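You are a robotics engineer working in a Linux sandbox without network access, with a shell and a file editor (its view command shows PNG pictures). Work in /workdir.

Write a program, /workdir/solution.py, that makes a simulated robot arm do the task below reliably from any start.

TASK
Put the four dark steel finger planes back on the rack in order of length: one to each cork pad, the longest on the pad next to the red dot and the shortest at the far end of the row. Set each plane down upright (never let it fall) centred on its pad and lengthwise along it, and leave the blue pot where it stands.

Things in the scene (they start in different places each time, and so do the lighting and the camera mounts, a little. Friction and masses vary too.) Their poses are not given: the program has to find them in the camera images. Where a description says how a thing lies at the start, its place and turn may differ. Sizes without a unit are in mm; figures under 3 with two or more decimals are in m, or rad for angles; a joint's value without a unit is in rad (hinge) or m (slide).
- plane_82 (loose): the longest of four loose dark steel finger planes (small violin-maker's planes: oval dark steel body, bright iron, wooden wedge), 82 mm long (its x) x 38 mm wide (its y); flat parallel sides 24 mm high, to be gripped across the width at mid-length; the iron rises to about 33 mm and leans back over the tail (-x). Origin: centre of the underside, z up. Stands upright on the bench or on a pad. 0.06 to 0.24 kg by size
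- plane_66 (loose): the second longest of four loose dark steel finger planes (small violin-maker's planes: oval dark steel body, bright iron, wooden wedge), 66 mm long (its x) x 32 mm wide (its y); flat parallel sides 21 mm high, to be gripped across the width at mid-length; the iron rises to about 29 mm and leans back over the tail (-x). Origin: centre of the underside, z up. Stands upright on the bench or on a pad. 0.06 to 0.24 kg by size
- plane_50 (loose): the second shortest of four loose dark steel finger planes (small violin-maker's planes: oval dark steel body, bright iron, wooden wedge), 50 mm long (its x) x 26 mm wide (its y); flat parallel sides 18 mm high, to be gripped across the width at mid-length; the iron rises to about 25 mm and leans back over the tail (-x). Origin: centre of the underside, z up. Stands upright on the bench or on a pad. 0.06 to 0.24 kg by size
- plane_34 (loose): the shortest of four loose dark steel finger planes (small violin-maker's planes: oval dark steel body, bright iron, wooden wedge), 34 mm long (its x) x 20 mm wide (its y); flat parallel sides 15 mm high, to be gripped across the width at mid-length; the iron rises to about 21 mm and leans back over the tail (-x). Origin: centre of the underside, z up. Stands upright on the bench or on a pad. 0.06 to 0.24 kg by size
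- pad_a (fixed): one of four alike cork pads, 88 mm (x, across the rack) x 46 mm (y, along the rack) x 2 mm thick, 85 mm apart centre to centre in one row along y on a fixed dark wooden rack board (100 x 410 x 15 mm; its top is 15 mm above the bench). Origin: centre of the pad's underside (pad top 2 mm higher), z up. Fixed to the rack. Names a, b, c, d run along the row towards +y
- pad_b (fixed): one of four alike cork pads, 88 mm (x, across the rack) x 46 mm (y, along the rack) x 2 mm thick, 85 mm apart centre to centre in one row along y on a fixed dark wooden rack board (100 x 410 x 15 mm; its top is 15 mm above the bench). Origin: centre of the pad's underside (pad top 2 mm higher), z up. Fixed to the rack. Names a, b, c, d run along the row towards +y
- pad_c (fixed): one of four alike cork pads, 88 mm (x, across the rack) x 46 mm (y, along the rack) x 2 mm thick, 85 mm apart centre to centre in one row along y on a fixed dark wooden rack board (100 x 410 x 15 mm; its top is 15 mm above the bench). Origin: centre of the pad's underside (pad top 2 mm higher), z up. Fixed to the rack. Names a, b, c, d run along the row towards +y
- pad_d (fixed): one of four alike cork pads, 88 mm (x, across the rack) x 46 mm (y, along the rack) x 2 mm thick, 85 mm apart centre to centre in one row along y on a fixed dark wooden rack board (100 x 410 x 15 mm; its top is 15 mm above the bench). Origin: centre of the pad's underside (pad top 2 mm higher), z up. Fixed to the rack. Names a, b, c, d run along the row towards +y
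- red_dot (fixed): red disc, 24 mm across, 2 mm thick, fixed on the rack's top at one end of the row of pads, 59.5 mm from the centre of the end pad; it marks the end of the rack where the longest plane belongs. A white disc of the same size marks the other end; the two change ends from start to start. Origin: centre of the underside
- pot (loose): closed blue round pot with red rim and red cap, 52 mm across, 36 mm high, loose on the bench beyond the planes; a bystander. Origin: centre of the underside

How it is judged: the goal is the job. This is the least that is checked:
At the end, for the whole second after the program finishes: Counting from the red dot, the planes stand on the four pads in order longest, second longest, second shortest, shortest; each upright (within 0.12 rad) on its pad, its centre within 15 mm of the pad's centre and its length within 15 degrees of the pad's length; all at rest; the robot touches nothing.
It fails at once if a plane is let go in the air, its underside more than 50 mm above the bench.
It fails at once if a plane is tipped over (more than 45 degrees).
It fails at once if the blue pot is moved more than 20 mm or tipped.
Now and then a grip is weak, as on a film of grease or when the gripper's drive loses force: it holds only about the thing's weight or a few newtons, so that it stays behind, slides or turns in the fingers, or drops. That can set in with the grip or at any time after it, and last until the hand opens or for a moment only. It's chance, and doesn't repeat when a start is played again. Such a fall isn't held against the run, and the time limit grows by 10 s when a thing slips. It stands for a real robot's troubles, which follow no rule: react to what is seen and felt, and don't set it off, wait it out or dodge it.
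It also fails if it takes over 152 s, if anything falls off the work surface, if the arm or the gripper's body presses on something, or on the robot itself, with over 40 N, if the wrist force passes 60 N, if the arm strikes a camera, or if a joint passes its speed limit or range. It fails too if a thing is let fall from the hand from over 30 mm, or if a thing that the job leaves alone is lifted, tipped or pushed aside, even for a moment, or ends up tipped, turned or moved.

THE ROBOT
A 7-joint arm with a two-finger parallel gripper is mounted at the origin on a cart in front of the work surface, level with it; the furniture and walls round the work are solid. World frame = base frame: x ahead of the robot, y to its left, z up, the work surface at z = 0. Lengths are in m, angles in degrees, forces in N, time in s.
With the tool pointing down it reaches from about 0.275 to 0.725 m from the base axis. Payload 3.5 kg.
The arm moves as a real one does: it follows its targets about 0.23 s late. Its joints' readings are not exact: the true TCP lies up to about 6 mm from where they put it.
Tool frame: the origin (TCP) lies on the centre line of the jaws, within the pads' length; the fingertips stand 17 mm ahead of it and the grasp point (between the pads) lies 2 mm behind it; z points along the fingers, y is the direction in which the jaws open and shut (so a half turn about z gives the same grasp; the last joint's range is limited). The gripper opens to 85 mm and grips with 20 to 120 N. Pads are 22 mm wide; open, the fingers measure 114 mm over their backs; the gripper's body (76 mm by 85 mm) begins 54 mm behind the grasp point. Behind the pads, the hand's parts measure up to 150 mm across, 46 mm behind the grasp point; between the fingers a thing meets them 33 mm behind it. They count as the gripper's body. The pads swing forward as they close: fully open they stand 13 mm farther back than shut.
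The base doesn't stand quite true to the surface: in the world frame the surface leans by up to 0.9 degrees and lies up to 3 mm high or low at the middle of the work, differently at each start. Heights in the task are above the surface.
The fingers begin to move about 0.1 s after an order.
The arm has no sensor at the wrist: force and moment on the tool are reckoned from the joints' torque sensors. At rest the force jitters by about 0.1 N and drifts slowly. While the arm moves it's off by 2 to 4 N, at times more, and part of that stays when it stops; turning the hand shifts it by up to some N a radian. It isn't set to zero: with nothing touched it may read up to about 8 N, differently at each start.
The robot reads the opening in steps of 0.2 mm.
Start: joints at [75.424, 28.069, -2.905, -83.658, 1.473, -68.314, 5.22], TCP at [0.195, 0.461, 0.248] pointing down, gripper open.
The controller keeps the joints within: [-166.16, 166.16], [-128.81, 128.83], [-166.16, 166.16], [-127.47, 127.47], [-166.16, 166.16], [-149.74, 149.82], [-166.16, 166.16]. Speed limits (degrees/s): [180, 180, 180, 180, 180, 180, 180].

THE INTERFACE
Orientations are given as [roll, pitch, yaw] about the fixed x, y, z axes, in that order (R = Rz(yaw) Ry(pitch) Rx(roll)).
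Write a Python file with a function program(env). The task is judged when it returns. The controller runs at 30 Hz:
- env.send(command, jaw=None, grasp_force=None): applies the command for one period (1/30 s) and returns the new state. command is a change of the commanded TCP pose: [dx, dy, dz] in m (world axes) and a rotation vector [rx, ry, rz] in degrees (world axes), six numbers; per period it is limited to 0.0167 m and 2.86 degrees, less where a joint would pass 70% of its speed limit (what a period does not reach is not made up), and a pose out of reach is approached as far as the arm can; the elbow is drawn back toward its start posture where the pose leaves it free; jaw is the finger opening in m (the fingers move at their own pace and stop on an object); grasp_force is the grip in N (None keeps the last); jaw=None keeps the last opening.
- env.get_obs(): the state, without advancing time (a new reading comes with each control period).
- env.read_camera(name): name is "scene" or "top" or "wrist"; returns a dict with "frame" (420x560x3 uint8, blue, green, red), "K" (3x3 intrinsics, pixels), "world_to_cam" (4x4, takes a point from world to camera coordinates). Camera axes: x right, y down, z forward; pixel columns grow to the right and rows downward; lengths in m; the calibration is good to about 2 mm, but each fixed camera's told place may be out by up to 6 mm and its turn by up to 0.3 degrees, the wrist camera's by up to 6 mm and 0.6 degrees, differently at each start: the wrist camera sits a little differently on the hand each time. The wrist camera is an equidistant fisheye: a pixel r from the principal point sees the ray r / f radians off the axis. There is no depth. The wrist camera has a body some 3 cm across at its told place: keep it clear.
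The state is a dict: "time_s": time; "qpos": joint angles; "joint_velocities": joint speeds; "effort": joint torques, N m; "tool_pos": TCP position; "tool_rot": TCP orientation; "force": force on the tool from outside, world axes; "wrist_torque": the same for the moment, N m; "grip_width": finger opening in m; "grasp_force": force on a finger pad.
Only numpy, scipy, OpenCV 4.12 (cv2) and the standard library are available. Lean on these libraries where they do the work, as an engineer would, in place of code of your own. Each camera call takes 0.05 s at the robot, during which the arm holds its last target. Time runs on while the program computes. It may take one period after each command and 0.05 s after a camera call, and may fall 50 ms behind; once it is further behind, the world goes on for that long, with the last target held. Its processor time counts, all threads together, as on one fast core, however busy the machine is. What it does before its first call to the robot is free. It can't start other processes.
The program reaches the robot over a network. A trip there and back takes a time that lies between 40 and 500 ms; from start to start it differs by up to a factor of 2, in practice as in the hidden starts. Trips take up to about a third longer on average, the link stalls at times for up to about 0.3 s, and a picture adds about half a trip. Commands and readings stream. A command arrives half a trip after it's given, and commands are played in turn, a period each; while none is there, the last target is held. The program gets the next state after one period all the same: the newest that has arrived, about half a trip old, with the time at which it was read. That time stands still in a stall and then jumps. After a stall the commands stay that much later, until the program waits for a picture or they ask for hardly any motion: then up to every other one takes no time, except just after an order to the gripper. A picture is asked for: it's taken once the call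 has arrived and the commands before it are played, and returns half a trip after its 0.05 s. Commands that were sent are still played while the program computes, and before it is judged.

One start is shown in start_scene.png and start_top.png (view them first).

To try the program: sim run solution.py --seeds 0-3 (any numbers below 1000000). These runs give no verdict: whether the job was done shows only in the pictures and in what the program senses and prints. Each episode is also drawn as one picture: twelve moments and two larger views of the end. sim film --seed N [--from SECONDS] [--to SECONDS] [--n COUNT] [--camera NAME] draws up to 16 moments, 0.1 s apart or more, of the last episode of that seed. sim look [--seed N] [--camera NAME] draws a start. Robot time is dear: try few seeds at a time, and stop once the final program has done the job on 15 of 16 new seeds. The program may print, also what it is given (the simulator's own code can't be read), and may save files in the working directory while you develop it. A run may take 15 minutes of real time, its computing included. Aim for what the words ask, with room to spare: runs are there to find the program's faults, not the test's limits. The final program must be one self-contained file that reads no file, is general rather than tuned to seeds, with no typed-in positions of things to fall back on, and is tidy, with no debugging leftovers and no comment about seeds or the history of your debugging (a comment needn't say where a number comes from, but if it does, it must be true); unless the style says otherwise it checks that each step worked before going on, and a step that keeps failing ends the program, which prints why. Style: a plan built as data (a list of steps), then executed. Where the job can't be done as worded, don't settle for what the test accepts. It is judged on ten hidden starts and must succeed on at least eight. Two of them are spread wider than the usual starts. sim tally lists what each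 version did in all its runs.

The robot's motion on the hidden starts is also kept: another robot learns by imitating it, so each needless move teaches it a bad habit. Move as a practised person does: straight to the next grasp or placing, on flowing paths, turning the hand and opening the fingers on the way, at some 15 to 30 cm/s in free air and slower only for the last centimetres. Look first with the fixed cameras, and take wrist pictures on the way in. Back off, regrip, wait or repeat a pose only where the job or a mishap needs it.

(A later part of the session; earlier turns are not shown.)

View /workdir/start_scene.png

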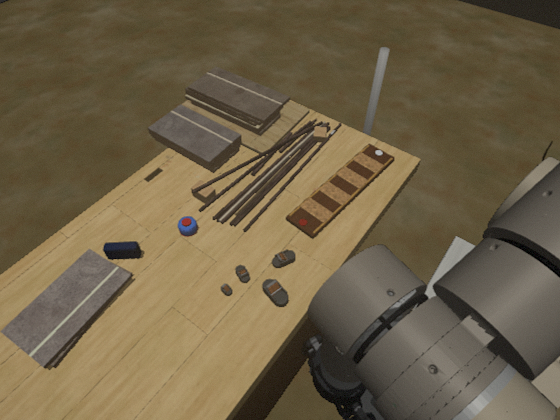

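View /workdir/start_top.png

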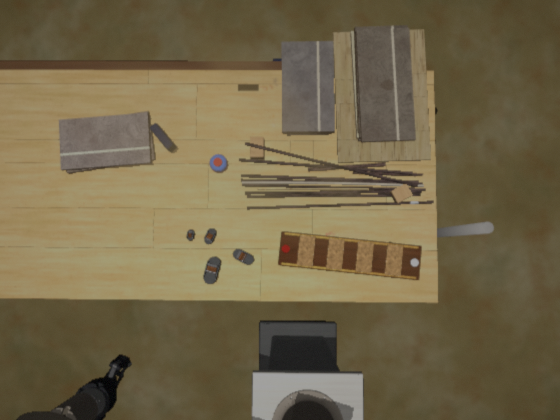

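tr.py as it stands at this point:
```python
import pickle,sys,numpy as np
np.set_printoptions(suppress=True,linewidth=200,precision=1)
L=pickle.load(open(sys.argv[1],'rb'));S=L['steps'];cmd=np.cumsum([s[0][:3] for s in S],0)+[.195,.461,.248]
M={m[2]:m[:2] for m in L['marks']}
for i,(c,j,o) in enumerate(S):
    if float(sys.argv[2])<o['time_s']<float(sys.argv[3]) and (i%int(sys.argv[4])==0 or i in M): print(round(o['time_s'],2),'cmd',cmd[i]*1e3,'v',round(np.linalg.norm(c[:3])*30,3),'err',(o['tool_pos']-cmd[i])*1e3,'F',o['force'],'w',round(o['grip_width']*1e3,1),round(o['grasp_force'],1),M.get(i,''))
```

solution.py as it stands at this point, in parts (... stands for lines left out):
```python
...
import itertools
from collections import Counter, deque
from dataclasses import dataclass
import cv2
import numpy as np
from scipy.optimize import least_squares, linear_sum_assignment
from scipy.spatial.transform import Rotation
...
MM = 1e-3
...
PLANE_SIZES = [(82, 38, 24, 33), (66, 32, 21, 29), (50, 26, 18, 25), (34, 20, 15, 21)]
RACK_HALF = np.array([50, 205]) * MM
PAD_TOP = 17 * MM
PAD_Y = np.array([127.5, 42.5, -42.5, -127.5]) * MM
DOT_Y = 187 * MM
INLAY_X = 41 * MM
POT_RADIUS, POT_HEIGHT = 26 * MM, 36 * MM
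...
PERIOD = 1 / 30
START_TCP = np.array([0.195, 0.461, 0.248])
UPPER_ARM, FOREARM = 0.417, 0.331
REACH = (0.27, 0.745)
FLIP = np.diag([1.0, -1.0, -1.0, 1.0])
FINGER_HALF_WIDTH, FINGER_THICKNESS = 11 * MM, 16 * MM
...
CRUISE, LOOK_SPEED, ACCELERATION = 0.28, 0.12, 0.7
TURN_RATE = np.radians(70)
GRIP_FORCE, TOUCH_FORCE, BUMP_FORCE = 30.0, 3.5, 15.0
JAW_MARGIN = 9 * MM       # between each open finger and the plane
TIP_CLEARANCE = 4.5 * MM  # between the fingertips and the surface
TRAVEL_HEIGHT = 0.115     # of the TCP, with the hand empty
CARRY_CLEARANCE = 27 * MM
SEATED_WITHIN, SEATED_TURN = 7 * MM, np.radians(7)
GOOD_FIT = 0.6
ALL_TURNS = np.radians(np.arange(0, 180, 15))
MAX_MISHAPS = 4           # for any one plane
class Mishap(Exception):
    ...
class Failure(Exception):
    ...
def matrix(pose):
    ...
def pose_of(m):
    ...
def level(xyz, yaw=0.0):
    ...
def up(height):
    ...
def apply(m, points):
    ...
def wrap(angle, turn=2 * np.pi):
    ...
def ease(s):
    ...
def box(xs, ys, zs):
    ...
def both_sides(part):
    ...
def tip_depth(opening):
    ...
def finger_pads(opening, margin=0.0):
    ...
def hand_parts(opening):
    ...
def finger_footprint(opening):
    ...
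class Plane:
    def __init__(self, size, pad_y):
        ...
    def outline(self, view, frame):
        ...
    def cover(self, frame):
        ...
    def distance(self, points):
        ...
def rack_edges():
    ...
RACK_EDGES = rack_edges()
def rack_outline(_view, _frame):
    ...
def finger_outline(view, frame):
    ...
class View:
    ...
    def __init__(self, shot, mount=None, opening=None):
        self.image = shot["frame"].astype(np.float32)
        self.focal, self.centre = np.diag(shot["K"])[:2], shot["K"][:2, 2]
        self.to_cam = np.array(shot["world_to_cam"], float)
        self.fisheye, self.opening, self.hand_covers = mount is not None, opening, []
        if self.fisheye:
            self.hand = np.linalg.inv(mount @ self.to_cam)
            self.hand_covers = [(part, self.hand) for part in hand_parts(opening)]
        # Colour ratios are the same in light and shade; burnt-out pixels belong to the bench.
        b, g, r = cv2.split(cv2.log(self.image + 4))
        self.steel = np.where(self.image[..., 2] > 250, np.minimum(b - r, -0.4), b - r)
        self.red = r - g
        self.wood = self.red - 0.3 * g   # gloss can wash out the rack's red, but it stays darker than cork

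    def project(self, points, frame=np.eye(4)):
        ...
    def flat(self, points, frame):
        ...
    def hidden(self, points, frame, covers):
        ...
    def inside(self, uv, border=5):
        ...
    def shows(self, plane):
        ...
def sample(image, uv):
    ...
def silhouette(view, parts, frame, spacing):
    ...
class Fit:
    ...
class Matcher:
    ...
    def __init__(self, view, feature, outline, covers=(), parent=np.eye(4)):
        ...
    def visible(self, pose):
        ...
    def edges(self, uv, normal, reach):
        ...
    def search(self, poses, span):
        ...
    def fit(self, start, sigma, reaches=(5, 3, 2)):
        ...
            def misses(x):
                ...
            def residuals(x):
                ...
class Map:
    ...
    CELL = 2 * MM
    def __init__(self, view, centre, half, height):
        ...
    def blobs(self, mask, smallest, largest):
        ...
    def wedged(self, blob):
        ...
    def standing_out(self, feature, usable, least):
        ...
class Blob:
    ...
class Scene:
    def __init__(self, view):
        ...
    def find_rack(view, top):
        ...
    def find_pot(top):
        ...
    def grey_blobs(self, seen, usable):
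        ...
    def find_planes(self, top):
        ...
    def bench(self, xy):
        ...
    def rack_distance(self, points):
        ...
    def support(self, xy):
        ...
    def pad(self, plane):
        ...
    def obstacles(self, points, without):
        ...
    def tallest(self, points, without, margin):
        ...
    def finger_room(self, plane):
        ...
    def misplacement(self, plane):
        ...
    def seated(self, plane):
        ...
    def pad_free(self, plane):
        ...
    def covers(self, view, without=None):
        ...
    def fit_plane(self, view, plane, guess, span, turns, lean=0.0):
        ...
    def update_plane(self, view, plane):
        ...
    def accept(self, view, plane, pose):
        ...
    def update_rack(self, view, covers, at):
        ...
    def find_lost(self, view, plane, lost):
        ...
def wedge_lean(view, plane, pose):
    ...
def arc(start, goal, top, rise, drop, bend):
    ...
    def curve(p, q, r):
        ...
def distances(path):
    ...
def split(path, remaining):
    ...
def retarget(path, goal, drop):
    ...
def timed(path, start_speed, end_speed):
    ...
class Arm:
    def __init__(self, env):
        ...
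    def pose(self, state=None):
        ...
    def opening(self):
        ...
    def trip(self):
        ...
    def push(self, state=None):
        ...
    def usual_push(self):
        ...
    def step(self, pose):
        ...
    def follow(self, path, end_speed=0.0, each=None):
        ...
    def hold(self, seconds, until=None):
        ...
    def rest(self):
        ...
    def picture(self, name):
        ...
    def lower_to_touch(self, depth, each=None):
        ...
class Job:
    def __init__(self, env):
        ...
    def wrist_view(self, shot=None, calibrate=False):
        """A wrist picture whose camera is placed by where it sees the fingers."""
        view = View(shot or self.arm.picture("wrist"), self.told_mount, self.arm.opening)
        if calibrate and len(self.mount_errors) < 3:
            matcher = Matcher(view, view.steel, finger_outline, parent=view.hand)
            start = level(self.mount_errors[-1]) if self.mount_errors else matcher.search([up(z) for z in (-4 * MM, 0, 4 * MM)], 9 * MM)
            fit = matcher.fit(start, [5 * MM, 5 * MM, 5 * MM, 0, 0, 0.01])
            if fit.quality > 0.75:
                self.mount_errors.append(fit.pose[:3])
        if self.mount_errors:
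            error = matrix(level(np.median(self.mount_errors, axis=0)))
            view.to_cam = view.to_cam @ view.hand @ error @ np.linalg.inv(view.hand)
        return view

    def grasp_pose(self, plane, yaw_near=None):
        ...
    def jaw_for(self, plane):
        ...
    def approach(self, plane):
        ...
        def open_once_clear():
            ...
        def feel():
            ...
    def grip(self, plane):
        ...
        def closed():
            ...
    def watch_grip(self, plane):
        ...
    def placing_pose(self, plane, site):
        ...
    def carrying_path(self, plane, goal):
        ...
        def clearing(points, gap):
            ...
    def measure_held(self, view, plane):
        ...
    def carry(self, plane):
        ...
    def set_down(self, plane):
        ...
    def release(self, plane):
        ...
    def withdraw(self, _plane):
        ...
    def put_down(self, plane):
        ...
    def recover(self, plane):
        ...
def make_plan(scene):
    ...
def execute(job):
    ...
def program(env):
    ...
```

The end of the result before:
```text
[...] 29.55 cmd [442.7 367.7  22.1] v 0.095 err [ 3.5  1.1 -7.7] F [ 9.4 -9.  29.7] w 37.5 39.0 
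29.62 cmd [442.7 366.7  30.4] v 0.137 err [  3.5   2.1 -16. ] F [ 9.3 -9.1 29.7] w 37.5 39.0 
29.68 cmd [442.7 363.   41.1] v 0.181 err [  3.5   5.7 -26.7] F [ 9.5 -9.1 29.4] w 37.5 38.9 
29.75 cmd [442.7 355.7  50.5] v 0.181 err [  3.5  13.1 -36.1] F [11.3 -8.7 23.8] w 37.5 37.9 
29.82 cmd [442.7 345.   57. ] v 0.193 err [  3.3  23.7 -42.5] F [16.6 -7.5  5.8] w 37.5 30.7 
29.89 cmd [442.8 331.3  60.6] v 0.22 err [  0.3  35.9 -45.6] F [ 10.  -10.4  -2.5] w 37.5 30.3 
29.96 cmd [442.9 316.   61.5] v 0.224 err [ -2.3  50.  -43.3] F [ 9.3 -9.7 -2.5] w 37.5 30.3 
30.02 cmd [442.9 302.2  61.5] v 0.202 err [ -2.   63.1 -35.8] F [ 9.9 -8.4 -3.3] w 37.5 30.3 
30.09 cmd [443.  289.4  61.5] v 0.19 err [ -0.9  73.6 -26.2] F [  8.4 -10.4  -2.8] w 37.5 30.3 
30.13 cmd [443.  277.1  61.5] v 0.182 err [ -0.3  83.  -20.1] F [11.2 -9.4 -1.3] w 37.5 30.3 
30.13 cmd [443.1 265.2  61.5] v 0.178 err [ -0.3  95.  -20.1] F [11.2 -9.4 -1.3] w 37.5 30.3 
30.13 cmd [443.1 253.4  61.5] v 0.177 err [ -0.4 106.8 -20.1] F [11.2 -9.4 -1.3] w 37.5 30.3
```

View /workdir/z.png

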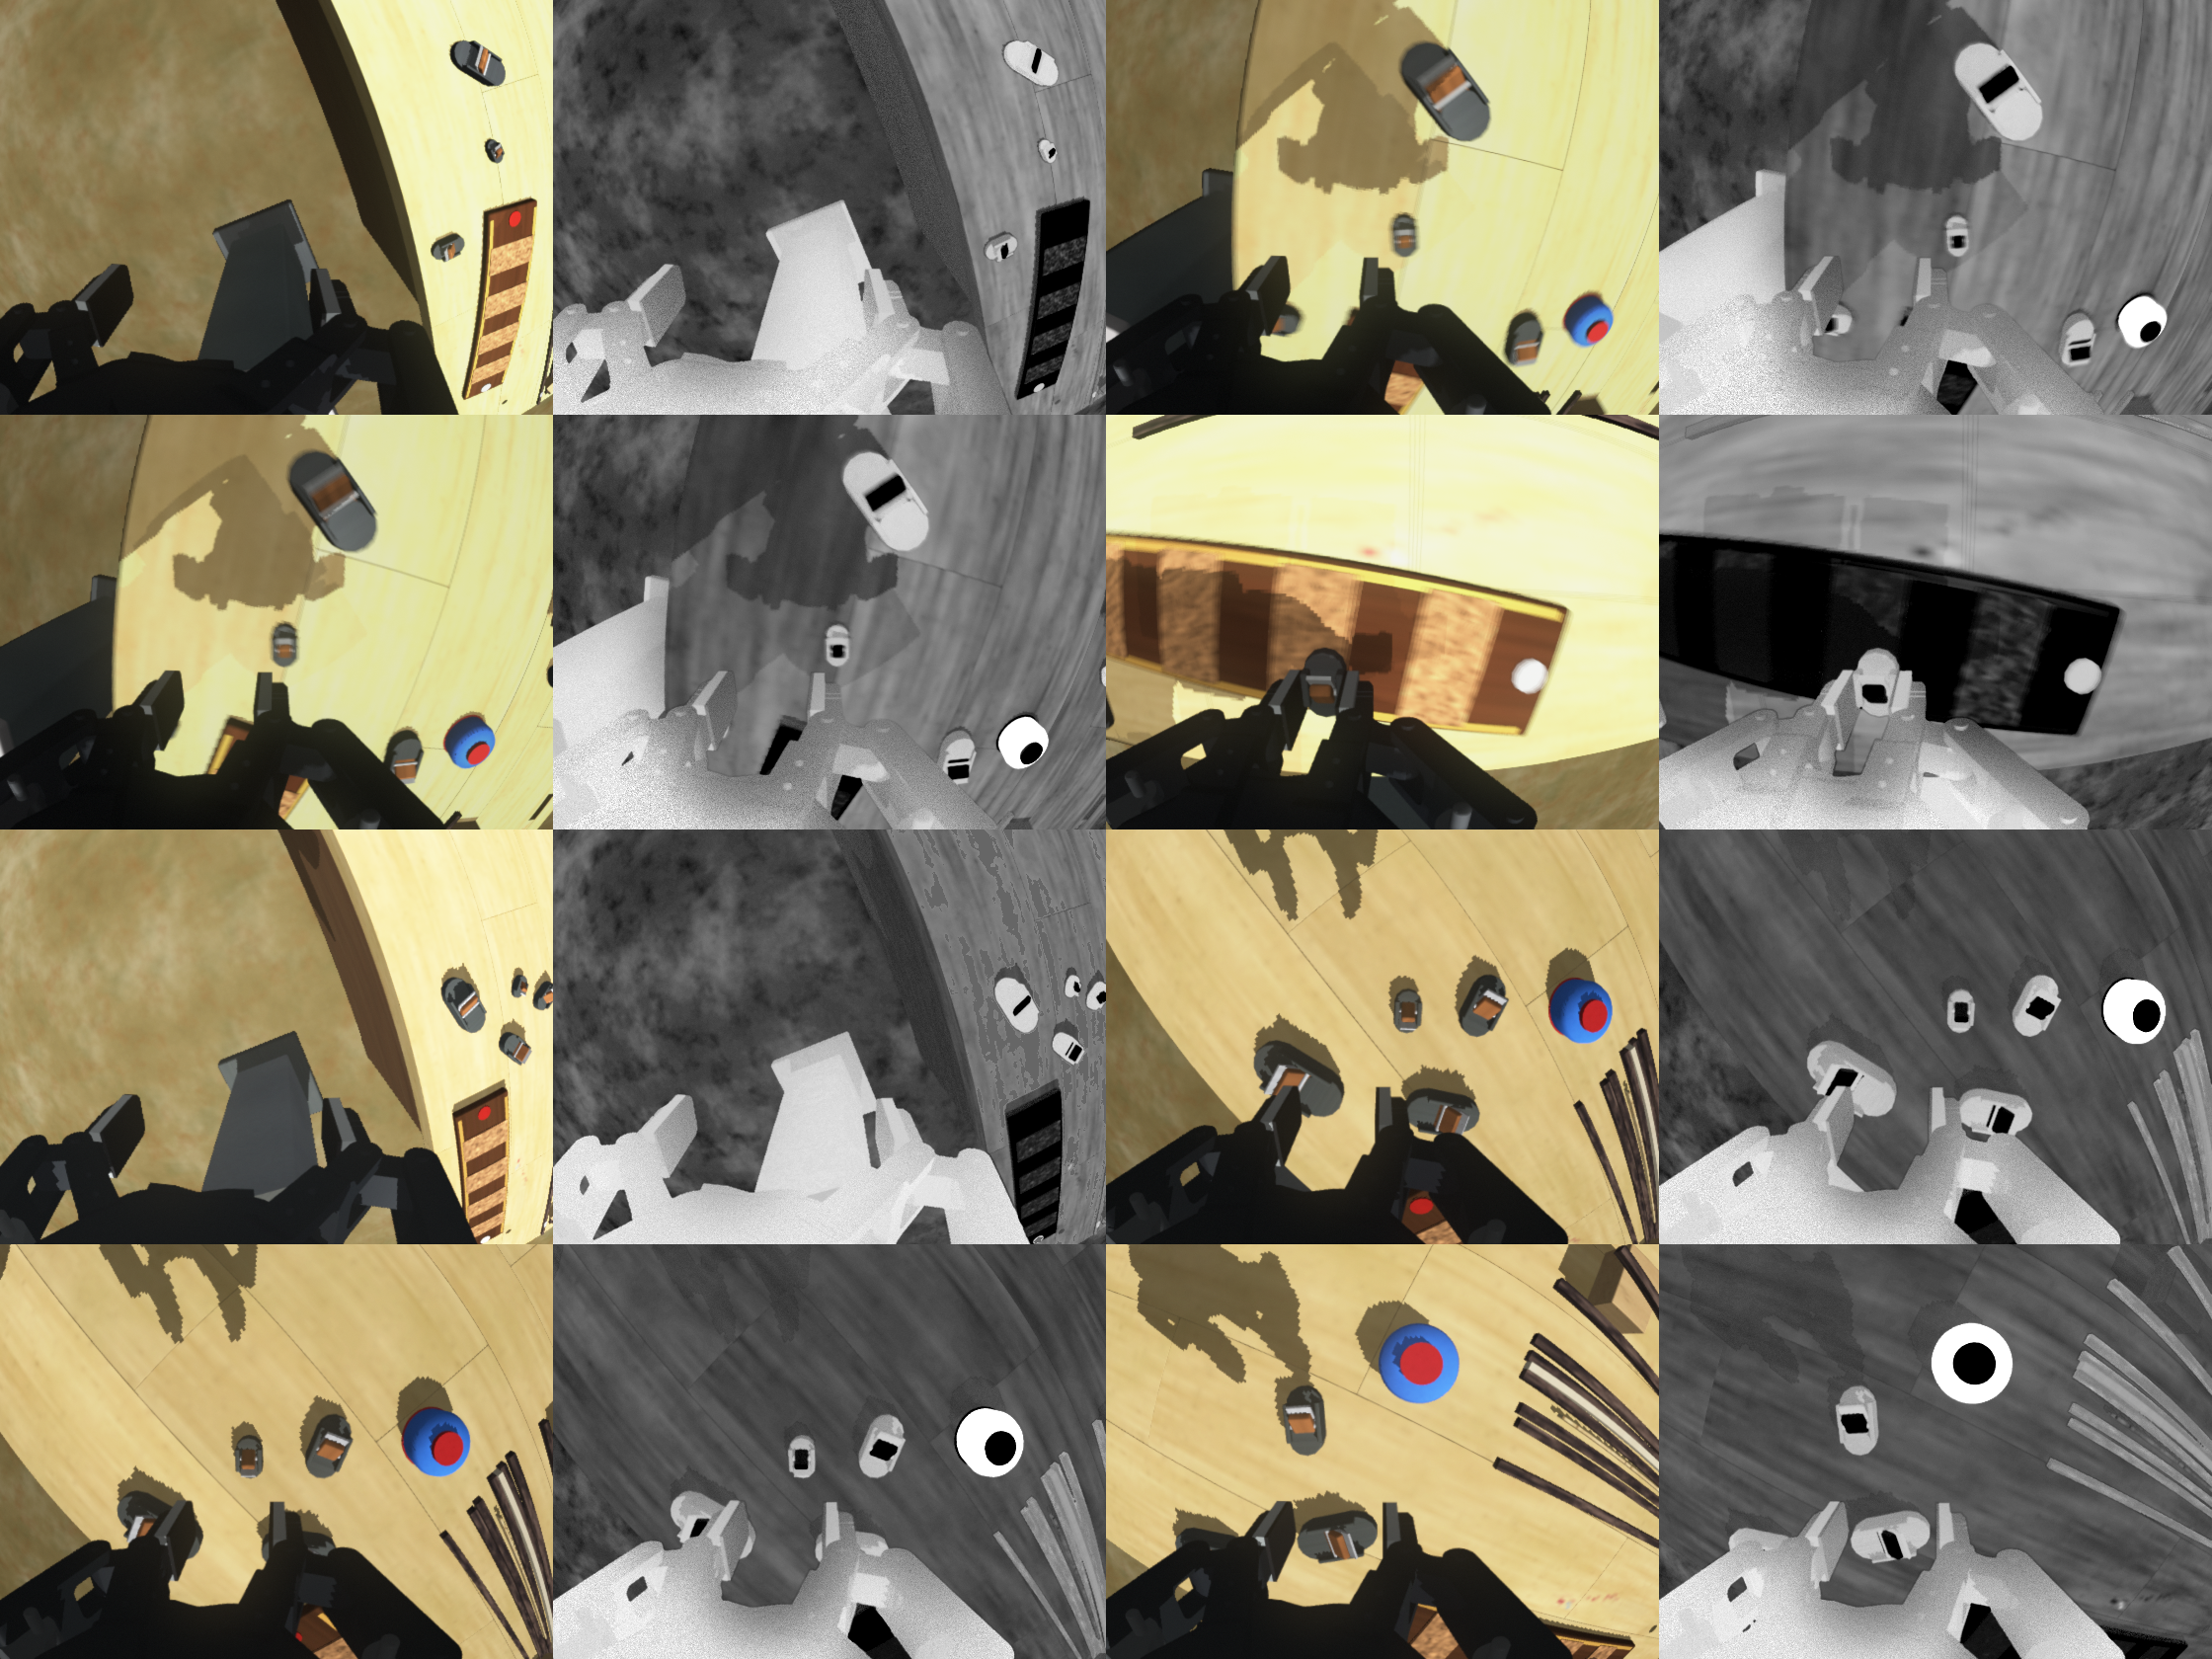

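```bash
cd /workdir; python3 tr.py data/r090154.pkl 12.5 28 9; cat > fc.py <<'E'
from solution import *
import pickle,sys,glob
np.set_printoptions(suppress=True,linewidth=200,precision=1)
def load(f):
    L=pickle.load(open(f,'rb'));o=L['pics'][1]['o'];m=np.linalg.inv(L['pics'][1]['c']['world_to_cam']@matrix(np.r_[o['tool_pos'],np.radians(o['tool_rot'])])@FLIP);return L,m
def draw(im,uv,k,col=(0,255,0)):
    for p in uv: cv2.circle(im,tuple(np.round((p+.5)*k-.5).astype(int)),1,col,-1)
def big(v,k=3): return cv2.resize(((v.image/255)**.6*255).astype('u1'),None,fx=k,fy=k,interpolation=cv2.INTER_CUBIC)
if __name__=='__main__':
  ims=[]
  for f in sorted(glob.glob('data/r*.pkl')):
    L,m=load(f);print(f,pose_of(m)*[1e3,1e3,1e3,57.3,57.3,57.3],L['pics'][1]['c']['K'][[0,0,1],[0,2,2]])
    for i,p in enumerate(L['pics'][1:9]):
        if p['mark'] and p['mark'][0] in('carry','release'): continue
        v=View(p['c'],m,p['o']['grip_width']);M=Matcher(v,v.steel,finger_outline,parent=v.hand)
        st=M.search([up(z*MM) for z in (-8,-4,0,4,8)],10*MM);fit=M.fit(st,[.005]*3+[0,0,.01]);print('  ',i,round(v.opening*1e3),st[:3]*1e3,fit.pose*1e3,round(fit.quality,2))
        if i<2 and f[6:9] in('090','893'):
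            im=big(v);draw(im,M.visible(fit.pose)[1],3);ims.append(im[720:1120,180:1180])
  cv2.imwrite('z.png',np.vstack([np.hstack(ims[:2]),np.hstack(ims[2:4])]))
E
python3 fc.py
```

View /workdir/z.png

```text
12.81 cmd [461.7 -31.2  52.1] v 0.06 err [ 2.9 14.4 12.2] F [ 1.8 -2.6  0.2] w 19.8 9.4 
12.97 cmd [461.7 -31.2  47.2] v 0.004 err [ 0.2  4.2 12.3] F [ 0.1 -3.4  3.2] w 19.8 9.4 ('set_down', 'plane_34')
13.12 cmd [461.7 -31.2  46.7] v 0.004 err [-0.6  0.9  6.6] F [ 0.7 -3.1  3. ] w 19.8 9.4 
13.41 cmd [461.7 -31.2  45.6] v 0.004 err [-0.2 -0.1  1.8] F [ 0.5 -3.9  2.3] w 19.8 9.4 
13.72 cmd [461.7 -31.2  44.5] v 0.004 err [-0.3 -0.4  1.5] F [ 0.1 -3.6  2.3] w 19.8 9.4 
14.02 cmd [461.7 -31.2  43.4] v 0.004 err [-0.4 -0.5  1.4] F [ 0.3 -3.7  1.8] w 19.8 9.4 
14.31 cmd [461.7 -31.2  42.3] v 0.004 err [-0.4 -0.5  1.5] F [-0.3 -3.9  1.7] w 19.8 9.4 
14.61 cmd [461.7 -31.2  41.2] v 0.004 err [-0.4 -0.5  1.5] F [ 0.2 -3.3  1.8] w 19.8 9.4 
14.92 cmd [461.7 -31.2  40. ] v 0.004 err [-0.4 -0.5  1.4] F [-0.  -3.9  2. ] w 19.8 9.4 
15.22 cmd [461.7 -31.2  38.9] v 0.004 err [-0.4 -0.4  1.4] F [ 0.2 -3.8  1.9] w 19.8 9.4 
15.51 cmd [461.7 -31.2  37.8] v 0.004 err [-0.4 -0.4  1.5] F [ 0.5 -3.6  2.3] w 19.8 9.4 
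15.82 cmd [461.7 -31.2  36.7] v 0.004 err [-0.4 -0.4  1.4] F [ 0.7 -4.   1.8] w 19.8 9.4 
16.11 cmd [461.7 -31.2  35.6] v 0.004 err [-0.4 -0.4  1.5] F [ 0.6 -3.8  2.3] w 19.8 9.4 
16.42 cmd [461.7 -31.2  34.5] v 0.004 err [-0.3 -0.4  1.5] F [ 0.3 -3.6  2.5] w 19.8 9.4 
16.72 cmd [461.7 -31.2  33.4] v 0.004 err [-0.2 -0.5  1.7] F [ 0.1 -4.2  4.1] w 19.8 9.6 
16.77 cmd [461.7 -31.2  33.3] v 0.0 err [-0.2 -0.5  1.6] F [ 0.1 -4.3  4.1] w 19.8 9.7 ('recover', 'plane_34')
17.02 cmd [461.7 -31.2  33.3] v 0.0 err [-0.2 -0.5  0.9] F [ 0.3 -4.8  4.2] w 19.8 10.0 
17.32 cmd [461.7 -31.2  36.4] v 0.05 err [-0.3 -0.4 -2.8] F [ 0.8 -4.6  3.6] w 19.8 10.2 
17.62 cmd [462.3 -31.4  59.8] v 0.054 err [ -5.    0.4 -23. ] F [ 0.1 -3.1  0.5] w 19.8 10.0 
17.92 cmd [464.7 -31.8  62.8] v 0.004 err [-3.1  0.1 -5.7] F [ 0.1 -3.6  1.3] w 19.8 10.0 
18.22 cmd [464.7 -31.8  61.7] v 0.004 err [-1.6 -0.4  0.3] F [ 0.2 -3.5  2.4] w 19.8 9.6 
18.52 cmd [464.7 -31.8  60.6] v 0.004 err [-0.5 -0.3  1.4] F [ 0.1 -3.4  2.3] w 19.8 9.6 
18.81 cmd [464.7 -31.8  59.5] v 0.004 err [-0.  -0.4  1.6] F [ 0.2 -3.   2.2] w 19.8 9.6 
19.12 cmd [464.7 -31.8  58.4] v 0.004 err [-0.3 -0.4  1.5] F [ 0.  -3.   2.3] w 19.8 9.6 
19.41 cmd [464.7 -31.8  57.2] v 0.004 err [-0.4 -0.4  1.5] F [-0.  -2.6  2.6] w 19.8 9.6 
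19.7 cmd [464.7 -31.8  56.1] v 0.004 err [-0.4 -0.4  1.5] F [ 0.  -2.7  2.9] w 19.8 9.6 
20.01 cmd [464.7 -31.8  55. ] v 0.004 err [-0.3 -0.4  1.6] F [ 0.4 -2.8  2.6] w 19.8 9.6 
20.32 cmd [464.7 -31.8  53.9] v 0.004 err [-0.1 -0.4  1.8] F [ 0.6 -2.5  2.4] w 19.8 9.6 
20.61 cmd [464.7 -31.8  52.8] v 0.004 err [-0.  -0.4  2. ] F [ 1.1 -3.3  2.6] w 19.8 9.6 
20.9 cmd [464.7 -31.8  51.7] v 0.004 err [-0.4 -0.4  1.5] F [ 0.6 -4.   2.8] w 19.8 9.6 
21.21 cmd [464.7 -31.8  50.6] v 0.004 err [-0.4 -0.4  1.5] F [ 0.3 -4.4  2.3] w 19.8 9.6 
21.51 cmd [464.7 -31.8  49.5] v 0.004 err [-0.4 -0.4  1.4] F [ 0.8 -4.5  2.7] w 19.8 9.6 
21.82 cmd [464.7 -31.8  48.4] v 0.004 err [-0.4 -0.4  1.4] F [ 0.8 -4.4  2.8] w 19.8 9.6 
22.11 cmd [464.7 -31.8  47.2] v 0.004 err [-0.4 -0.4  1.4] F [ 0.4 -4.4  2.7] w 19.8 9.6 
22.41 cmd [464.7 -31.8  46.1] v 0.004 err [-0.4 -0.4  1.4] F [ 0.8 -4.5  2.7] w 19.8 9.6 
22.72 cmd [464.7 -31.8  45. ] v 0.004 err [-0.4 -0.4  1.4] F [ 0.2 -4.2  3.1] w 19.8 9.6 
23.02 cmd [464.7 -31.8  43.9] v 0.004 err [-0.4 -0.4  1.4] F [ 0.3 -3.8  3.4] w 19.8 9.6 
23.31 cmd [464.7 -31.8  42.8] v 0.004 err [-0.4 -0.4  1.4] F [ 0.1 -3.8  3.4] w 19.8 9.6 
23.62 cmd [464.7 -31.8  41.7] v 0.004 err [-0.4 -0.4  1.4] F [ 0.2 -4.1  2.8] w 19.8 9.6 
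23.92 cmd [464.7 -31.8  40.6] v 0.004 err [-0.4 -0.4  1.4] F [ 0.6 -4.   1.9] w 19.8 9.6 
24.22 cmd [464.7 -31.8  39.5] v 0.004 err [-0.4 -0.4  1.4] F [ 0.4 -3.7  2. ] w 19.8 9.6 
24.51 cmd [464.7 -31.8  38.3] v 0.004 err [-0.4 -0.4  1.4] F [-0.2 -3.5  2. ] w 19.8 9.6 
24.82 cmd [464.7 -31.8  37.2] v 0.004 err [-0.4 -0.4  1.4] F [ 0.1 -3.3  1.4] w 19.8 9.6 
25.12 cmd [464.7 -31.8  36.1] v 0.004 err [-0.4 -0.4  1.4] F [ 0.8 -3.1  1.4] w 19.8 9.6 
25.41 cmd [464.7 -31.8  35. ] v 0.004 err [-0.4 -0.4  1.4] F [ 0.9 -2.9  1.1] w 19.8 9.6 
25.72 cmd [464.7 -31.8  33.9] v 0.004 err [-0.4 -0.4  1.4] F [ 0.8 -3.   1.7] w 19.8 9.6 
25.96 cmd [464.7 -31.8  32.8] v 0.004 err [-0.4 -0.4  1.6] F [ 0.3 -2.9  1.9] w 19.8 9.6 
26.32 cmd [464.7 -31.8  31.7] v 0.004 err [-0.3 -0.5  1.6] F [ 0.8 -2.4  2.8] w 19.8 9.6 
26.61 cmd [464.7 -31.8  30.6] v 0.004 err [-0.3 -0.5  1.7] F [ 0.6 -2.9  3.2] w 19.8 9.6 
data/r090154.pkl [ 74.8 -22.7 126.8 162.9  -0.  -90. ] [325.2 280.4 213.4]
   0 85 [1.6 4.7 8. ] [0.3 5.1 6.1 0.  0.  1.4] 0.57
   1 38 [ 8.1 -8.1 -8. ] [ 8.5 -8.8 -8.1  0.   0.   8.4] 0.14
   2 38 [-9.4  4.7  0. ] [-21.3   6.2  -3.1   0.    0.   -1.7] 0.19
   3 38 [-7.8  4.7  0. ] [-7.4  4.7  1.7  0.   0.  -6.3] 0.38
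   4 38 [-9.8  4.9 -8. ] [ -9.1   4.8 -13.3   0.    0.    1.1] 0.35
   5 38 [-3.1  4.7  0. ] [-2.4  4.   0.8  0.   0.   1.7] 0.33
   6 38 [-9.4  4.7  0. ] [-10.3   5.2   1.3   0.    0.  -26.4] 0.29
   7 38 [-8.1  4.9 -8. ] [-18.8   6.4 -35.3   0.    0.  -32.3] 0.49
data/r117431.pkl [ 74.8 -22.7 126.8 162.9  -0.  -90. ] [325.2 280.4 213.4]
   0 85 [-3.2 -1.6  4. ] [-3.9 -2.1  4.3  0.   0.  11.2] 0.94
   1 38 [-4.6 -1.5  4. ] [-4.1 -2.1  4.3  0.   0.   6.5] 0.95
   4 44 [-4.6 -1.5  4. ] [-4.1 -2.1  4.1  0.   0.   9.9] 0.92
   7 50 [-3.1 -1.5  8. ] [-4.  -2.1  4.4  0.   0.   8.1] 0.84
data/r166299.pkl [ 74.8 -22.8 126.8 162.9  -0.  -90. ] [325.2 280.4 213.4]
   0 85 [-3.2  3.2  4. ] [-3.4  3.3  3.1  0.   0.   6.8] 0.84
   1 38 [-1.5  3.   8. ] [-3.5  3.5  3.   0.   0.   7.5] 0.7
   4 44 [-1.5  3.   8. ] [-3.2  3.4  3.4  0.   0.   8.8] 0.72
   7 50 [-3.1  3.1  4. ] [-3.2  3.3  3.4  0.   0.   7.1] 0.89
data/r375067.pkl [ 74.8 -22.7 126.8 162.9  -0.  -90. ] [325.2 280.4 213.4]
   0 85 [-1.6  0.   0. ] [-2.1 -0.5  0.1  0.   0.   5.5] 0.86
   1 56 [-1.6  0.   0. ] [-2.  -0.5  0.1  0.   0.   7.4] 0.84
   4 50 [0. 0. 4.] [-2.  -0.5  0.   0.   0.   5.4] 0.9
   7 44 [-3.1  0.   0. ] [-1.9 -0.5  0.2  0.   0.   4. ] 0.94
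data/r597423.pkl [ 74.8 -22.8 126.8 162.9  -0.  -90. ] [325.2 280.4 213.4]
   0 85 [-3.2  3.2  4. ] [-3.1  3.5  3.6  0.   0.   4.8] 0.82
   1 38 [-1.5  3.   8. ] [-4.4  4.2  1.6  0.   0.  -5.8] 0.79
   4 44 [-1.5  3.   8. ] [-3.4  3.8  2.8  0.   0.   4.2] 0.93
   7 50 [-3.1  3.1  4. ] [-3.3  3.7  3.2  0.   0.   4. ] 0.92
data/r893677.pkl [ 74.8 -22.7 126.8 162.9  -0.  -90. ] [325.2 280.4 213.4]
   0 85 [ 0.  -1.6  8. ] [-0.5 -0.6  4.6  0.   0.   0.7] 0.84
   1 38 [0. 0. 8.] [ 2.5 -2.1 11.   0.   0.   0.1] 0.76
   2 38 [ 1.5 -1.5  8. ] [ 2.6 -2.1 11.   0.   0.   1.3] 0.74
   3 38 [-4.8 -1.6 -4. ] [-4.1 -2.3 -1.6  0.   0.  29.5] 0.55
   6 44 [ 1.5 -1.5  8. ] [ 2.5 -2.3 10.7  0.   0.  -1.9] 0.76
```

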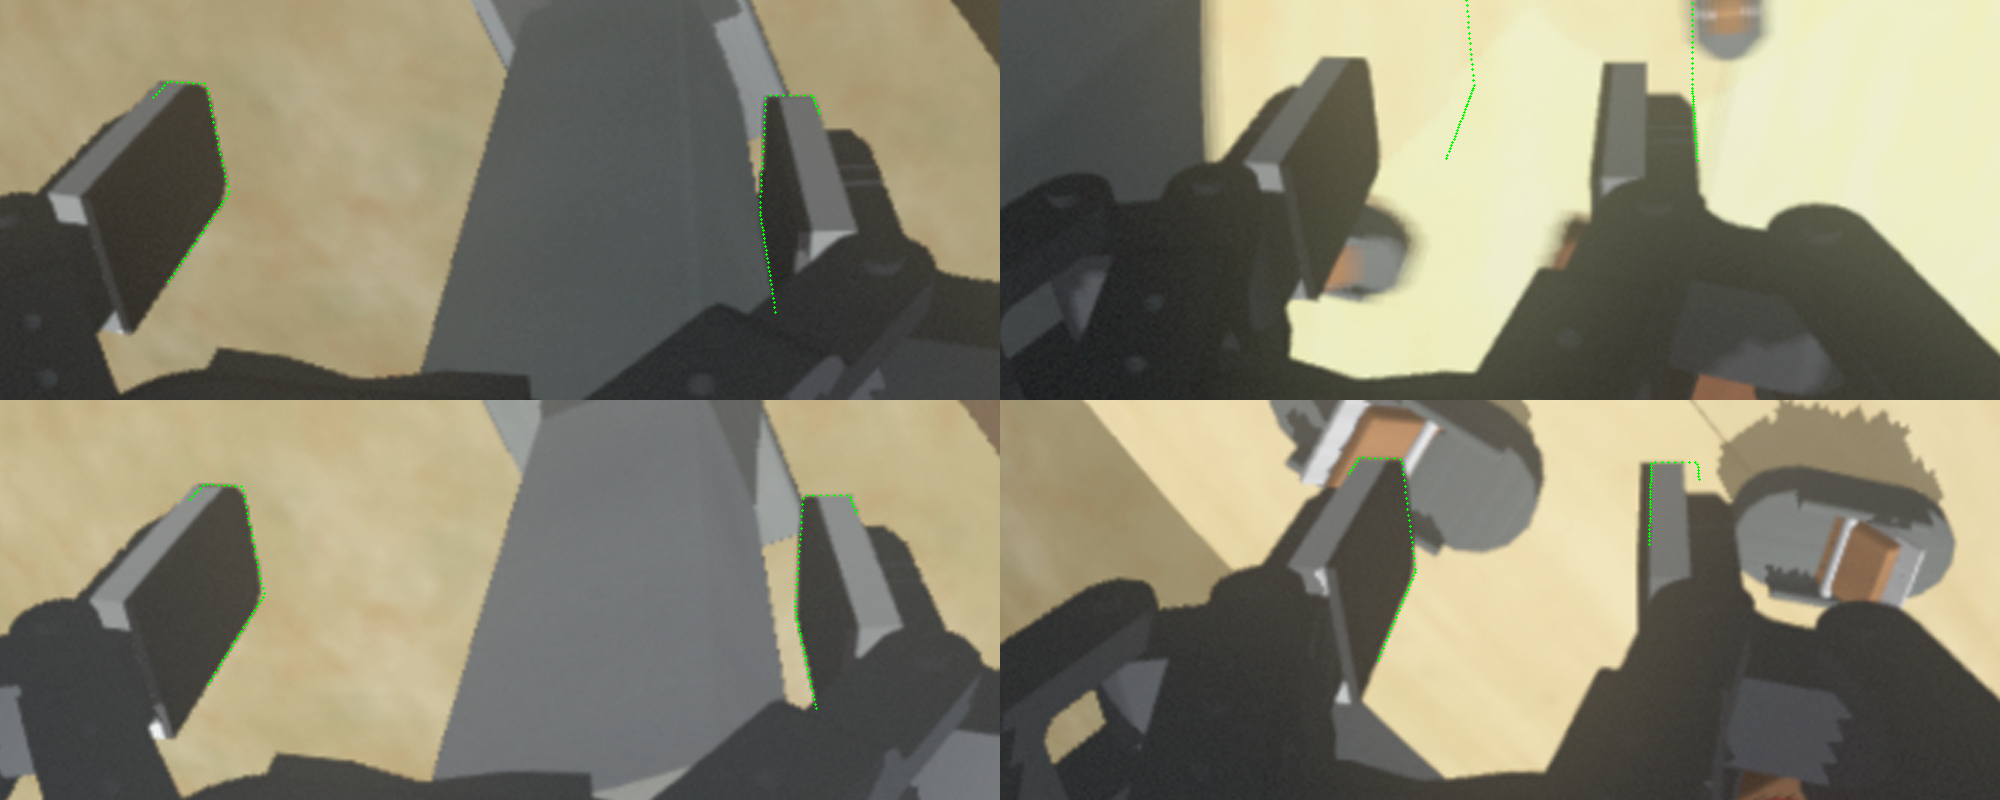

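```bash
cd /workdir; python3 - <<'E'
s=open('solution.py').read()
s=s.replace("        self.wood = self.red - 0.3 * g ","        self.dark = -0.4 * g\n        self.wood = self.red - 0.3 * g ")
a=s.index("            matcher = Matcher(view, view.steel, finger_outline"); b=s.index("        if self.mount_errors:\n            error")
s=s[:a]+'''            matcher = Matcher(view, view.dark, finger_outline, parent=view.hand)
            start = (level(np.median(self.mount_errors, axis=0)) if self.mount_errors
                     else matcher.search([up(z * MM) for z in range(-8, 9, 2)], 9 * MM))
            fit = matcher.fit(start, [5 * MM, 5 * MM, 5 * MM, 0, 0, 0.01], (3, 2, 2))
            if fit.quality > 0.8:
                self.mount_errors.append(fit.pose[:3])
'''+s[b:]
open('solution.py','w').write(s)
s=open('fc.py').read().replace("v.steel,finger","v.dark,finger").replace("(-8,-4,0,4,8)],10*MM)","range(-8,9,2)],9*MM)").replace("[0,0,.01])","[0,0,.01],(3,2,2))").replace("[1:9]","[1:]")
open('fc.py','w').write(s)
E
python3 fc.py
```

```text
data/r090154.pkl [ 74.8 -22.7 126.8 162.9  -0.  -90. ] [325.2 280.4 213.4]
   0 85 [0.  4.7 6. ] [0.1 5.2 5.9 0.  0.  0.3] 0.88
   1 38 [-1.5  6.1  4. ] [-0.4  5.5  4.9  0.   0.   0.4] 0.71
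   2 38 [-1.5  6.1  4. ] [-0.3  5.4  5.1  0.   0.  -0.5] 0.77
   3 38 [-1.5  6.1  4. ] [-0.4  5.5  4.9  0.   0.   0.8] 0.75
   4 38 [-1.5  6.2  2. ] [-0.4  5.5  5.   0.   0.  -1.7] 0.79
   5 38 [0.  4.6 6. ] [-0.4  5.5  4.9  0.   0.   0.8] 0.74
   6 38 [-1.5  6.1  4. ] [-0.3  5.4  5.1  0.   0.  -0.3] 0.72
   7 38 [-1.5  6.1  4. ] [-0.5  5.5  4.9  0.   0.   1.4] 0.69
data/r117431.pkl [ 74.8 -22.7 126.8 162.9  -0.  -90. ] [325.2 280.4 213.4]
   0 85 [-3.1 -1.6  6. ] [-4.  -2.1  4.3  0.   0.  11.3] 0.87
   1 38 [-4.6 -1.5  2. ] [-3.9 -2.2  4.4  0.   0.   9. ] 0.78
   4 44 [-6.3 -1.6  0. ] [-4.2 -2.1  4.   0.   0.  10.1] 0.82
   7 50 [-3.1 -1.6  6. ] [-3.9 -2.2  4.3  0.   0.   5.6] 0.81
   10 56 [-4.8 -1.6  2. ] [-4.1 -2.1  4.1  0.   0.   9.2] 0.87
   13 56 [-4.7 -1.6  4. ] [-4.  -2.1  4.5  0.   0.   7.4] 0.83
data/r166299.pkl [ 74.8 -22.8 126.8 162.9  -0.  -90. ] [325.2 280.4 213.4]
   0 85 [-3.2  3.2  2. ] [-3.3  3.5  2.9  0.   0.  12.4] 0.78
   1 38 [-8.   4.8 -4. ] [-3.6  3.5  2.8  0.   0.   6.7] 0.73
   4 44 [-8.   4.8 -4. ] [-3.3  3.4  3.2  0.   0.   7.8] 0.76
   7 50 [-4.8  4.8  0. ] [-3.2  3.3  3.4  0.   0.   7. ] 0.89
   10 56 [-3.2  3.2  2. ] [-3.4  3.5  3.   0.   0.   8.5] 0.9
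   13 56 [-4.7  3.1  4. ] [-4.   3.5  2.9  0.   0.  -4.2] 0.75
data/r375067.pkl [ 74.8 -22.7 126.8 162.9  -0.  -90. ] [325.2 280.4 213.4]
   0 85 [-1.6  0.   0. ] [-2.1 -0.5  0.   0.   0.   5.9] 0.91
   1 56 [-1.6  0.   0. ] [-2.  -0.4  0.   0.   0.   7.3] 0.9
   4 50 [-1.6  0.   0. ] [-2.  -0.4 -0.   0.   0.   5.4] 0.9
   7 44 [-3.2  0.  -2. ] [-1.9 -0.5  0.2  0.   0.   4.2] 0.95
   10 38 [-3.2  0.  -2. ] [-2.  -0.4 -0.1  0.   0.   7.3] 0.93
   11 38 [-3.2  0.  -2. ] [-2.  -0.4 -0.1  0.   0.   7.5] 0.93
   12 38 [-3.2  0.  -2. ] [-2.  -0.4 -0.2  0.   0.   7.4] 0.93
   15 38 [-3.2  0.  -2. ] [-2.1 -0.4 -0.4  0.   0.   6.8] 0.88
data/r597423.pkl [ 74.8 -22.8 126.8 162.9  -0.  -90. ] [325.2 280.4 213.4]
   0 85 [-3.2  3.2  4. ] [-3.1  3.6  3.6  0.   0.   5. ] 0.91
   1 38 [-4.7  4.7  0. ] [-3.7  3.9  2.3  0.   0.   3.4] 0.74
   4 44 [-4.7  4.7  0. ] [-3.4  3.8  2.8  0.   0.   4.2] 0.93
   7 50 [-4.8  4.8  0. ] [-3.3  3.7  3.1  0.   0.   3.9] 0.94
   10 56 [-3.2  4.8  2. ] [-3.2  3.7  3.2  0.   0.   6.4] 0.79
   13 56 [-4.8  3.2  2. ] [-3.3  3.7  3.1  0.   0.   5.8] 0.85
data/r893677.pkl [ 74.8 -22.7 126.8 162.9  -0.  -90. ] [325.2 280.4 213.4]
   0 85 [0. 0. 6.] [-0.6 -0.6  4.6  0.   0.   1.3] 0.88
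   1 38 [-1.5  0.   4. ] [-0.8 -0.4  4.1  0.   0.   2.6] 0.95
   2 38 [-3.1  0.   0. ] [ -2.4  -0.1  -0.3   0.    0.  -16.6] 0.56
   3 38 [-1.5  0.   2. ] [-1.2 -0.3  3.2  0.   0.   1.9] 0.8
   6 44 [-1.5  0.   4. ] [-0.7 -0.5  4.3  0.   0.   3.3] 0.92
   9 50 [-3.2  0.   2. ] [-0.6 -0.5  4.5  0.   0.   4.1] 0.7
   12 56 [-1.6  0.   2. ] [-0.6 -0.5  4.5  0.   0.   5. ] 0.9
   15 56 [-1.6  0.   2. ] [-0.6 -0.5  4.6  0.   0.   2.7] 0.91
```

```bash
cd /workdir; cat > db.py <<'E'
from fc import *
import solution,os
def views(f):
    L,m=load(f);p=L['pics'][1];v=View(p['c'],m,p['o']['grip_width']);M=Matcher(v,v.dark,finger_outline,parent=v.hand)
    e=matrix(level(M.fit(M.search([up(z*MM) for z in range(-8,9,2)],9*MM),[.005]*3+[0,0,.01],(3,2,2)).pose[:3]))
    for p in L['pics'][2:]:
        v=View(p['c'],m,p['o']['grip_width']);v.to_cam=v.to_cam@v.hand@e@np.linalg.inv(v.hand);p['v']=v
    return L
def blur(M,pose):
    pts,uv,n=M.visible(pose);t=np.arange(-6,6.1,.5);g=sample(M.view.image[...,0].copy(),uv[:,None]+t[:,None]*n[:,None])
    d=np.abs(g[:,2:]-g[:,:-2])[:,6:-6].max(1);w=np.abs(g[:,2]-g[:,-3]);ok=w>15
    return np.percentile(w[ok]/d[ok],[50,80]) if ok.any() else 0
if __name__=='__main__':
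  R=[]
  for f in sorted(glob.glob('data/r*.pkl')):
    L=views(f);sc=Scene(View(L['pics'][0]['c']));P={p.name:p for p in sc.planes};print(f);marks=L['marks'];row=None
    for p in L['pics'][2:]:
        v=p['v'];mk=p['mark'];pl=P.get(mk[1]);i=[id(m) for m in marks].index(id(mk))
        if mk[0]=='approach':
            g=marks[i+1][3];M=Matcher(v,v.steel,pl.outline,v.hand_covers);st=M.search([g],.008)
            F=[M.fit(st+level([0,0,0],t),[.01,.01,.02,0,0,.2]) for t in (0,np.pi)];ft=max(F,key=lambda f:f.quality);row=dict(n=pl.name,z=ft.pose[2],q=[round(x.quality,2) for x in F],zz=[x.pose[2]*1e3 for x in F],b=blur(M,ft.pose))
            if marks[i+1][0]=='grip': k=marks[i+2][2];row['hz']=L['steps'][k-1][2]['tool_pos'][2]
            else: print('   ',row)
        if mk[0]=='carry':
            M=Matcher(v,v.steel,pl.outline,v.hand_covers,v.hand);F=[M.fit(M.search([mk[4]+level([0,0,0],t)],.005),[.005,.002,.01,0,.01,.02]) for t in (0,np.pi)];ft=max(F,key=lambda f:f.quality);row['h']=ft.pose[2];row['hq']=[round(x.quality,2) for x in F];held=ft.pose
            cov=sc.covers(v,pl)+[pl.cover(v.hand@matrix(held))];sc.update_rack(v,cov,0);row['pad0']=sc.pad(pl)[:3];row['rb']=blur(Matcher(v,v.wood,rack_outline,cov),sc.rack)
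            if f[6:9]=='090':print(row)
        if mk[0]=='release':
            pl.pose=level(sc.pad(pl)[:3],sc.pad(pl)[5]+held[5]);sc.update_rack(v,sc.covers(v),0);pad=sc.pad(pl)[:3];tz=L['steps'][mk[2]][2]['tool_pos'][2]
            M=Matcher(v,v.steel,pl.outline,v.hand_covers);ft=M.fit(pl.pose,[.005,.005,.01,0,0,.1]);true_h=pad[2]-tz
            R.append([pl.length*1e3,(row['z']-row['hz']-true_h)*1e3,(row['h']-true_h)*1e3,(ft.pose[2]-pad[2])*1e3])
            print('  ',pl.name,'true held',round(true_h*1e3,1),'err look/held/rel',np.array(R[-1][1:]),'rack moving-rest',(row['pad0']-pad)*1e3,np.array(row['q'])*100,np.array(row['zz']),np.array(row['hq'])*100,'blur',row['b'],row['rb'])
  R=np.array(R)
  for l in (34,50,66,82): k=np.isclose(R[:,0],l);print(l,R[k,1:].mean(0),R[k,1:].std(0))
E
python3 db.py
```

```text
data/r090154.pkl
    {'n': 'plane_34', 'z': np.float64(-0.028306721470885723), 'q': [np.float64(0.82), np.float64(0.83)], 'zz': [np.float64(-25.70911620362312), np.float64(-28.306721470885723)], 'b': array([4.1, 5.1])}
    {'n': 'plane_34', 'z': np.float64(-0.02500776040673773), 'q': [np.float64(0.82), np.float64(0.75)], 'zz': [np.float64(-25.00776040673773), np.float64(-22.49329024452204)], 'b': array([3.8, 4.8])}
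    {'n': 'plane_34', 'z': np.float64(-0.019836566449602223), 'q': [np.float64(0.83), np.float64(0.82)], 'zz': [np.float64(-19.836566449602223), np.float64(-18.866505810920913)], 'b': array([3.6, 4.6])}
{'n': 'plane_34', 'z': np.float64(-0.013424022879497831), 'q': [np.float64(0.9), np.float64(0.75)], 'zz': [np.float64(-13.424022879497832), np.float64(-14.865931879764121)], 'b': array([3.5, 4.5]), 'hz': np.float64(0.02419404055311548), 'h': np.float64(-0.026827529646573922), 'hq': [np.float64(0.98), np.float64(0.88)], 'pad0': array([ 0.5, -0. ,  0. ]), 'rb': array([4.1, 5.1])}
data/r117431.pkl
   plane_34 true held -20.2 err look/held/rel [ 0.  -5.1 -3.9] rack moving-rest [ 0.7  0.8 -0. ] [98. 99.] [1.8 6.3] [100.  74.] blur [1.8 2.5] [2.  2.3]
   plane_50 true held -20.0 err look/held/rel [-2.9 -3.3 -2.9] rack moving-rest [ 0.5  1.  -0.4] [92. 82.] [4.7 6.5] [100.  82.] blur [2.  3.3] [2.  2.4]
   plane_66 true held -19.6 err look/held/rel [-3.3 -1.1 -1.7] rack moving-rest [ 0.1  0.9 -0.8] [97. 85.] [3.3 2.9] [98. 70.] blur [2.1 3.2] [1.9 2.4]
   plane_82 true held -20.2 err look/held/rel [-2.1 -1.9 -1.7] rack moving-rest [ 0.2  1.  -0.2] [99. 79.] [2.4 2.3] [94. 72.] blur [2.  2.8] [2.  2.3]
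data/r166299.pkl
   plane_34 true held -17.9 err look/held/rel [-5.4 -5.8 -4.1] rack moving-rest [ 0.6  0.8 -0.1] [100.  96.] [-2.9  1.5] [100.  77.] blur [1.9 3.3] [2.  2.3]
   plane_50 true held -17.2 err look/held/rel [-4.7 -3.2 -2.9] rack moving-rest [ 0.4  0.9 -0.6] [99. 95.] [-3.3  4.1] [100.  76.] blur [1.8 2.6] [1.9 2.2]
   plane_66 true held -18.1 err look/held/rel [-2.4 -2.5 -2.3] rack moving-rest [ 0.2  0.9 -0.8] [100.  96.] [0.2 2. ] [96. 70.] blur [1.8 2.5] [2.  2.2]
   plane_82 true held -18.6 err look/held/rel [-2.7 -2.1 -1.9] rack moving-rest [-0.2  0.3 -1.5] [100.  86.] [-1.7 -5.8] [94. 71.] blur [2.1 2.7] [1.9 2.3]
data/r375067.pkl
   plane_82 true held -19.8 err look/held/rel [-2.2 -2.6 -2.1] rack moving-rest [0.8 0.3 0.2] [100.  98.] [-2.8  1.2] [96. 73.] blur [2.  2.6] [2.1 2.4]
   plane_66 true held -16.9 err look/held/rel [-5.  -5.6 -2.7] rack moving-rest [ 0.7  0.5 -0.2] [99. 97.] [-0.9  1.1] [100.  78.] blur [2.  3.3] [2.  2.2]
   plane_50 true held -19.2 err look/held/rel [-5. -2. -2.] rack moving-rest [ 0.5  0.7 -0.1] [99. 86.] [-6.4 -7.8] [98. 74.] blur [1.7 2.8] [2.  2.3]
   plane_34 true held -21.0 err look/held/rel [-5.7 -5.5 -3.6] rack moving-rest [ 0.4  0.7 -0.2] [100. 100.] [-5.5 -0.3] [88. 63.] blur [1.7 2.5] [1.9 2.3]
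data/r597423.pkl
   plane_34 true held -23.2 err look/held/rel [-1.1 -4.4 -2.9] rack moving-rest [ 0.4  0.4 -0. ] [93. 67.] [ -0.8 -20.2] [97. 87.] blur [1.9 2.5] [2.1 2.5]
   plane_50 true held -20.3 err look/held/rel [-4.1 -3.3 -2.7] rack moving-rest [0.4 0.6 0. ] [99. 84.] [-1.8 -1. ] [93. 75.] blur [2.  2.3] [2.  2.3]
   plane_66 true held -20.2 err look/held/rel [-2.9 -2.6 -2.3] rack moving-rest [ 0.1  0.7 -0.2] [99. 82.] [-1.3 -1.1] [92. 71.] blur [1.8 2.3] [2.  2.4]
   plane_82 true held -18.5 err look/held/rel [-3.1 -1.7 -2.2] rack moving-rest [0.4 0.5 0.7] [100.  84.] [-3.  -9.7] [98. 73.] blur [2.  2.8] [1.9 2.3]
data/r893677.pkl
   plane_34 true held -18.0 err look/held/rel [-3.4 -3.2 -3. ] rack moving-rest [ 0.1  0.6 -0.1] [94. 86.] [-4.2 -8.3] [92. 82.] blur [1.8 2.3] [1.9 2.2]
   plane_50 true held -17.5 err look/held/rel [-3.  -3.1 -3.2] rack moving-rest [-0.1  0.5 -0. ] [99. 92.] [-3.  -0.2] [93. 80.] blur [2.  2.5] [1.9 2.2]
   plane_66 true held -16.9 err look/held/rel [-3.  -2.5 -2.8] rack moving-rest [-0.2  0.6 -0.4] [97. 88.] [-3.3  0.5] [98. 80.] blur [1.8 2.3] [2.  2.3]
   plane_82 true held -16.5 err look/held/rel [-2.1 -1.7 -1.8] rack moving-rest [-0.4  0.4 -0.9] [96. 79.] [-4.2 -4.3] [86. 54.] blur [2.1 2.8] [2.1 2.4]
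34 [-3.1 -4.8 -3.5] [2.3 0.9 0.5]
50 [-3.9 -3.  -2.7] [0.9 0.5 0.4]
66 [-3.3 -2.8 -2.4] [0.9 1.5 0.4]
82 [-2.4 -2.  -2. ] [0.4 0.4 0.2]
```

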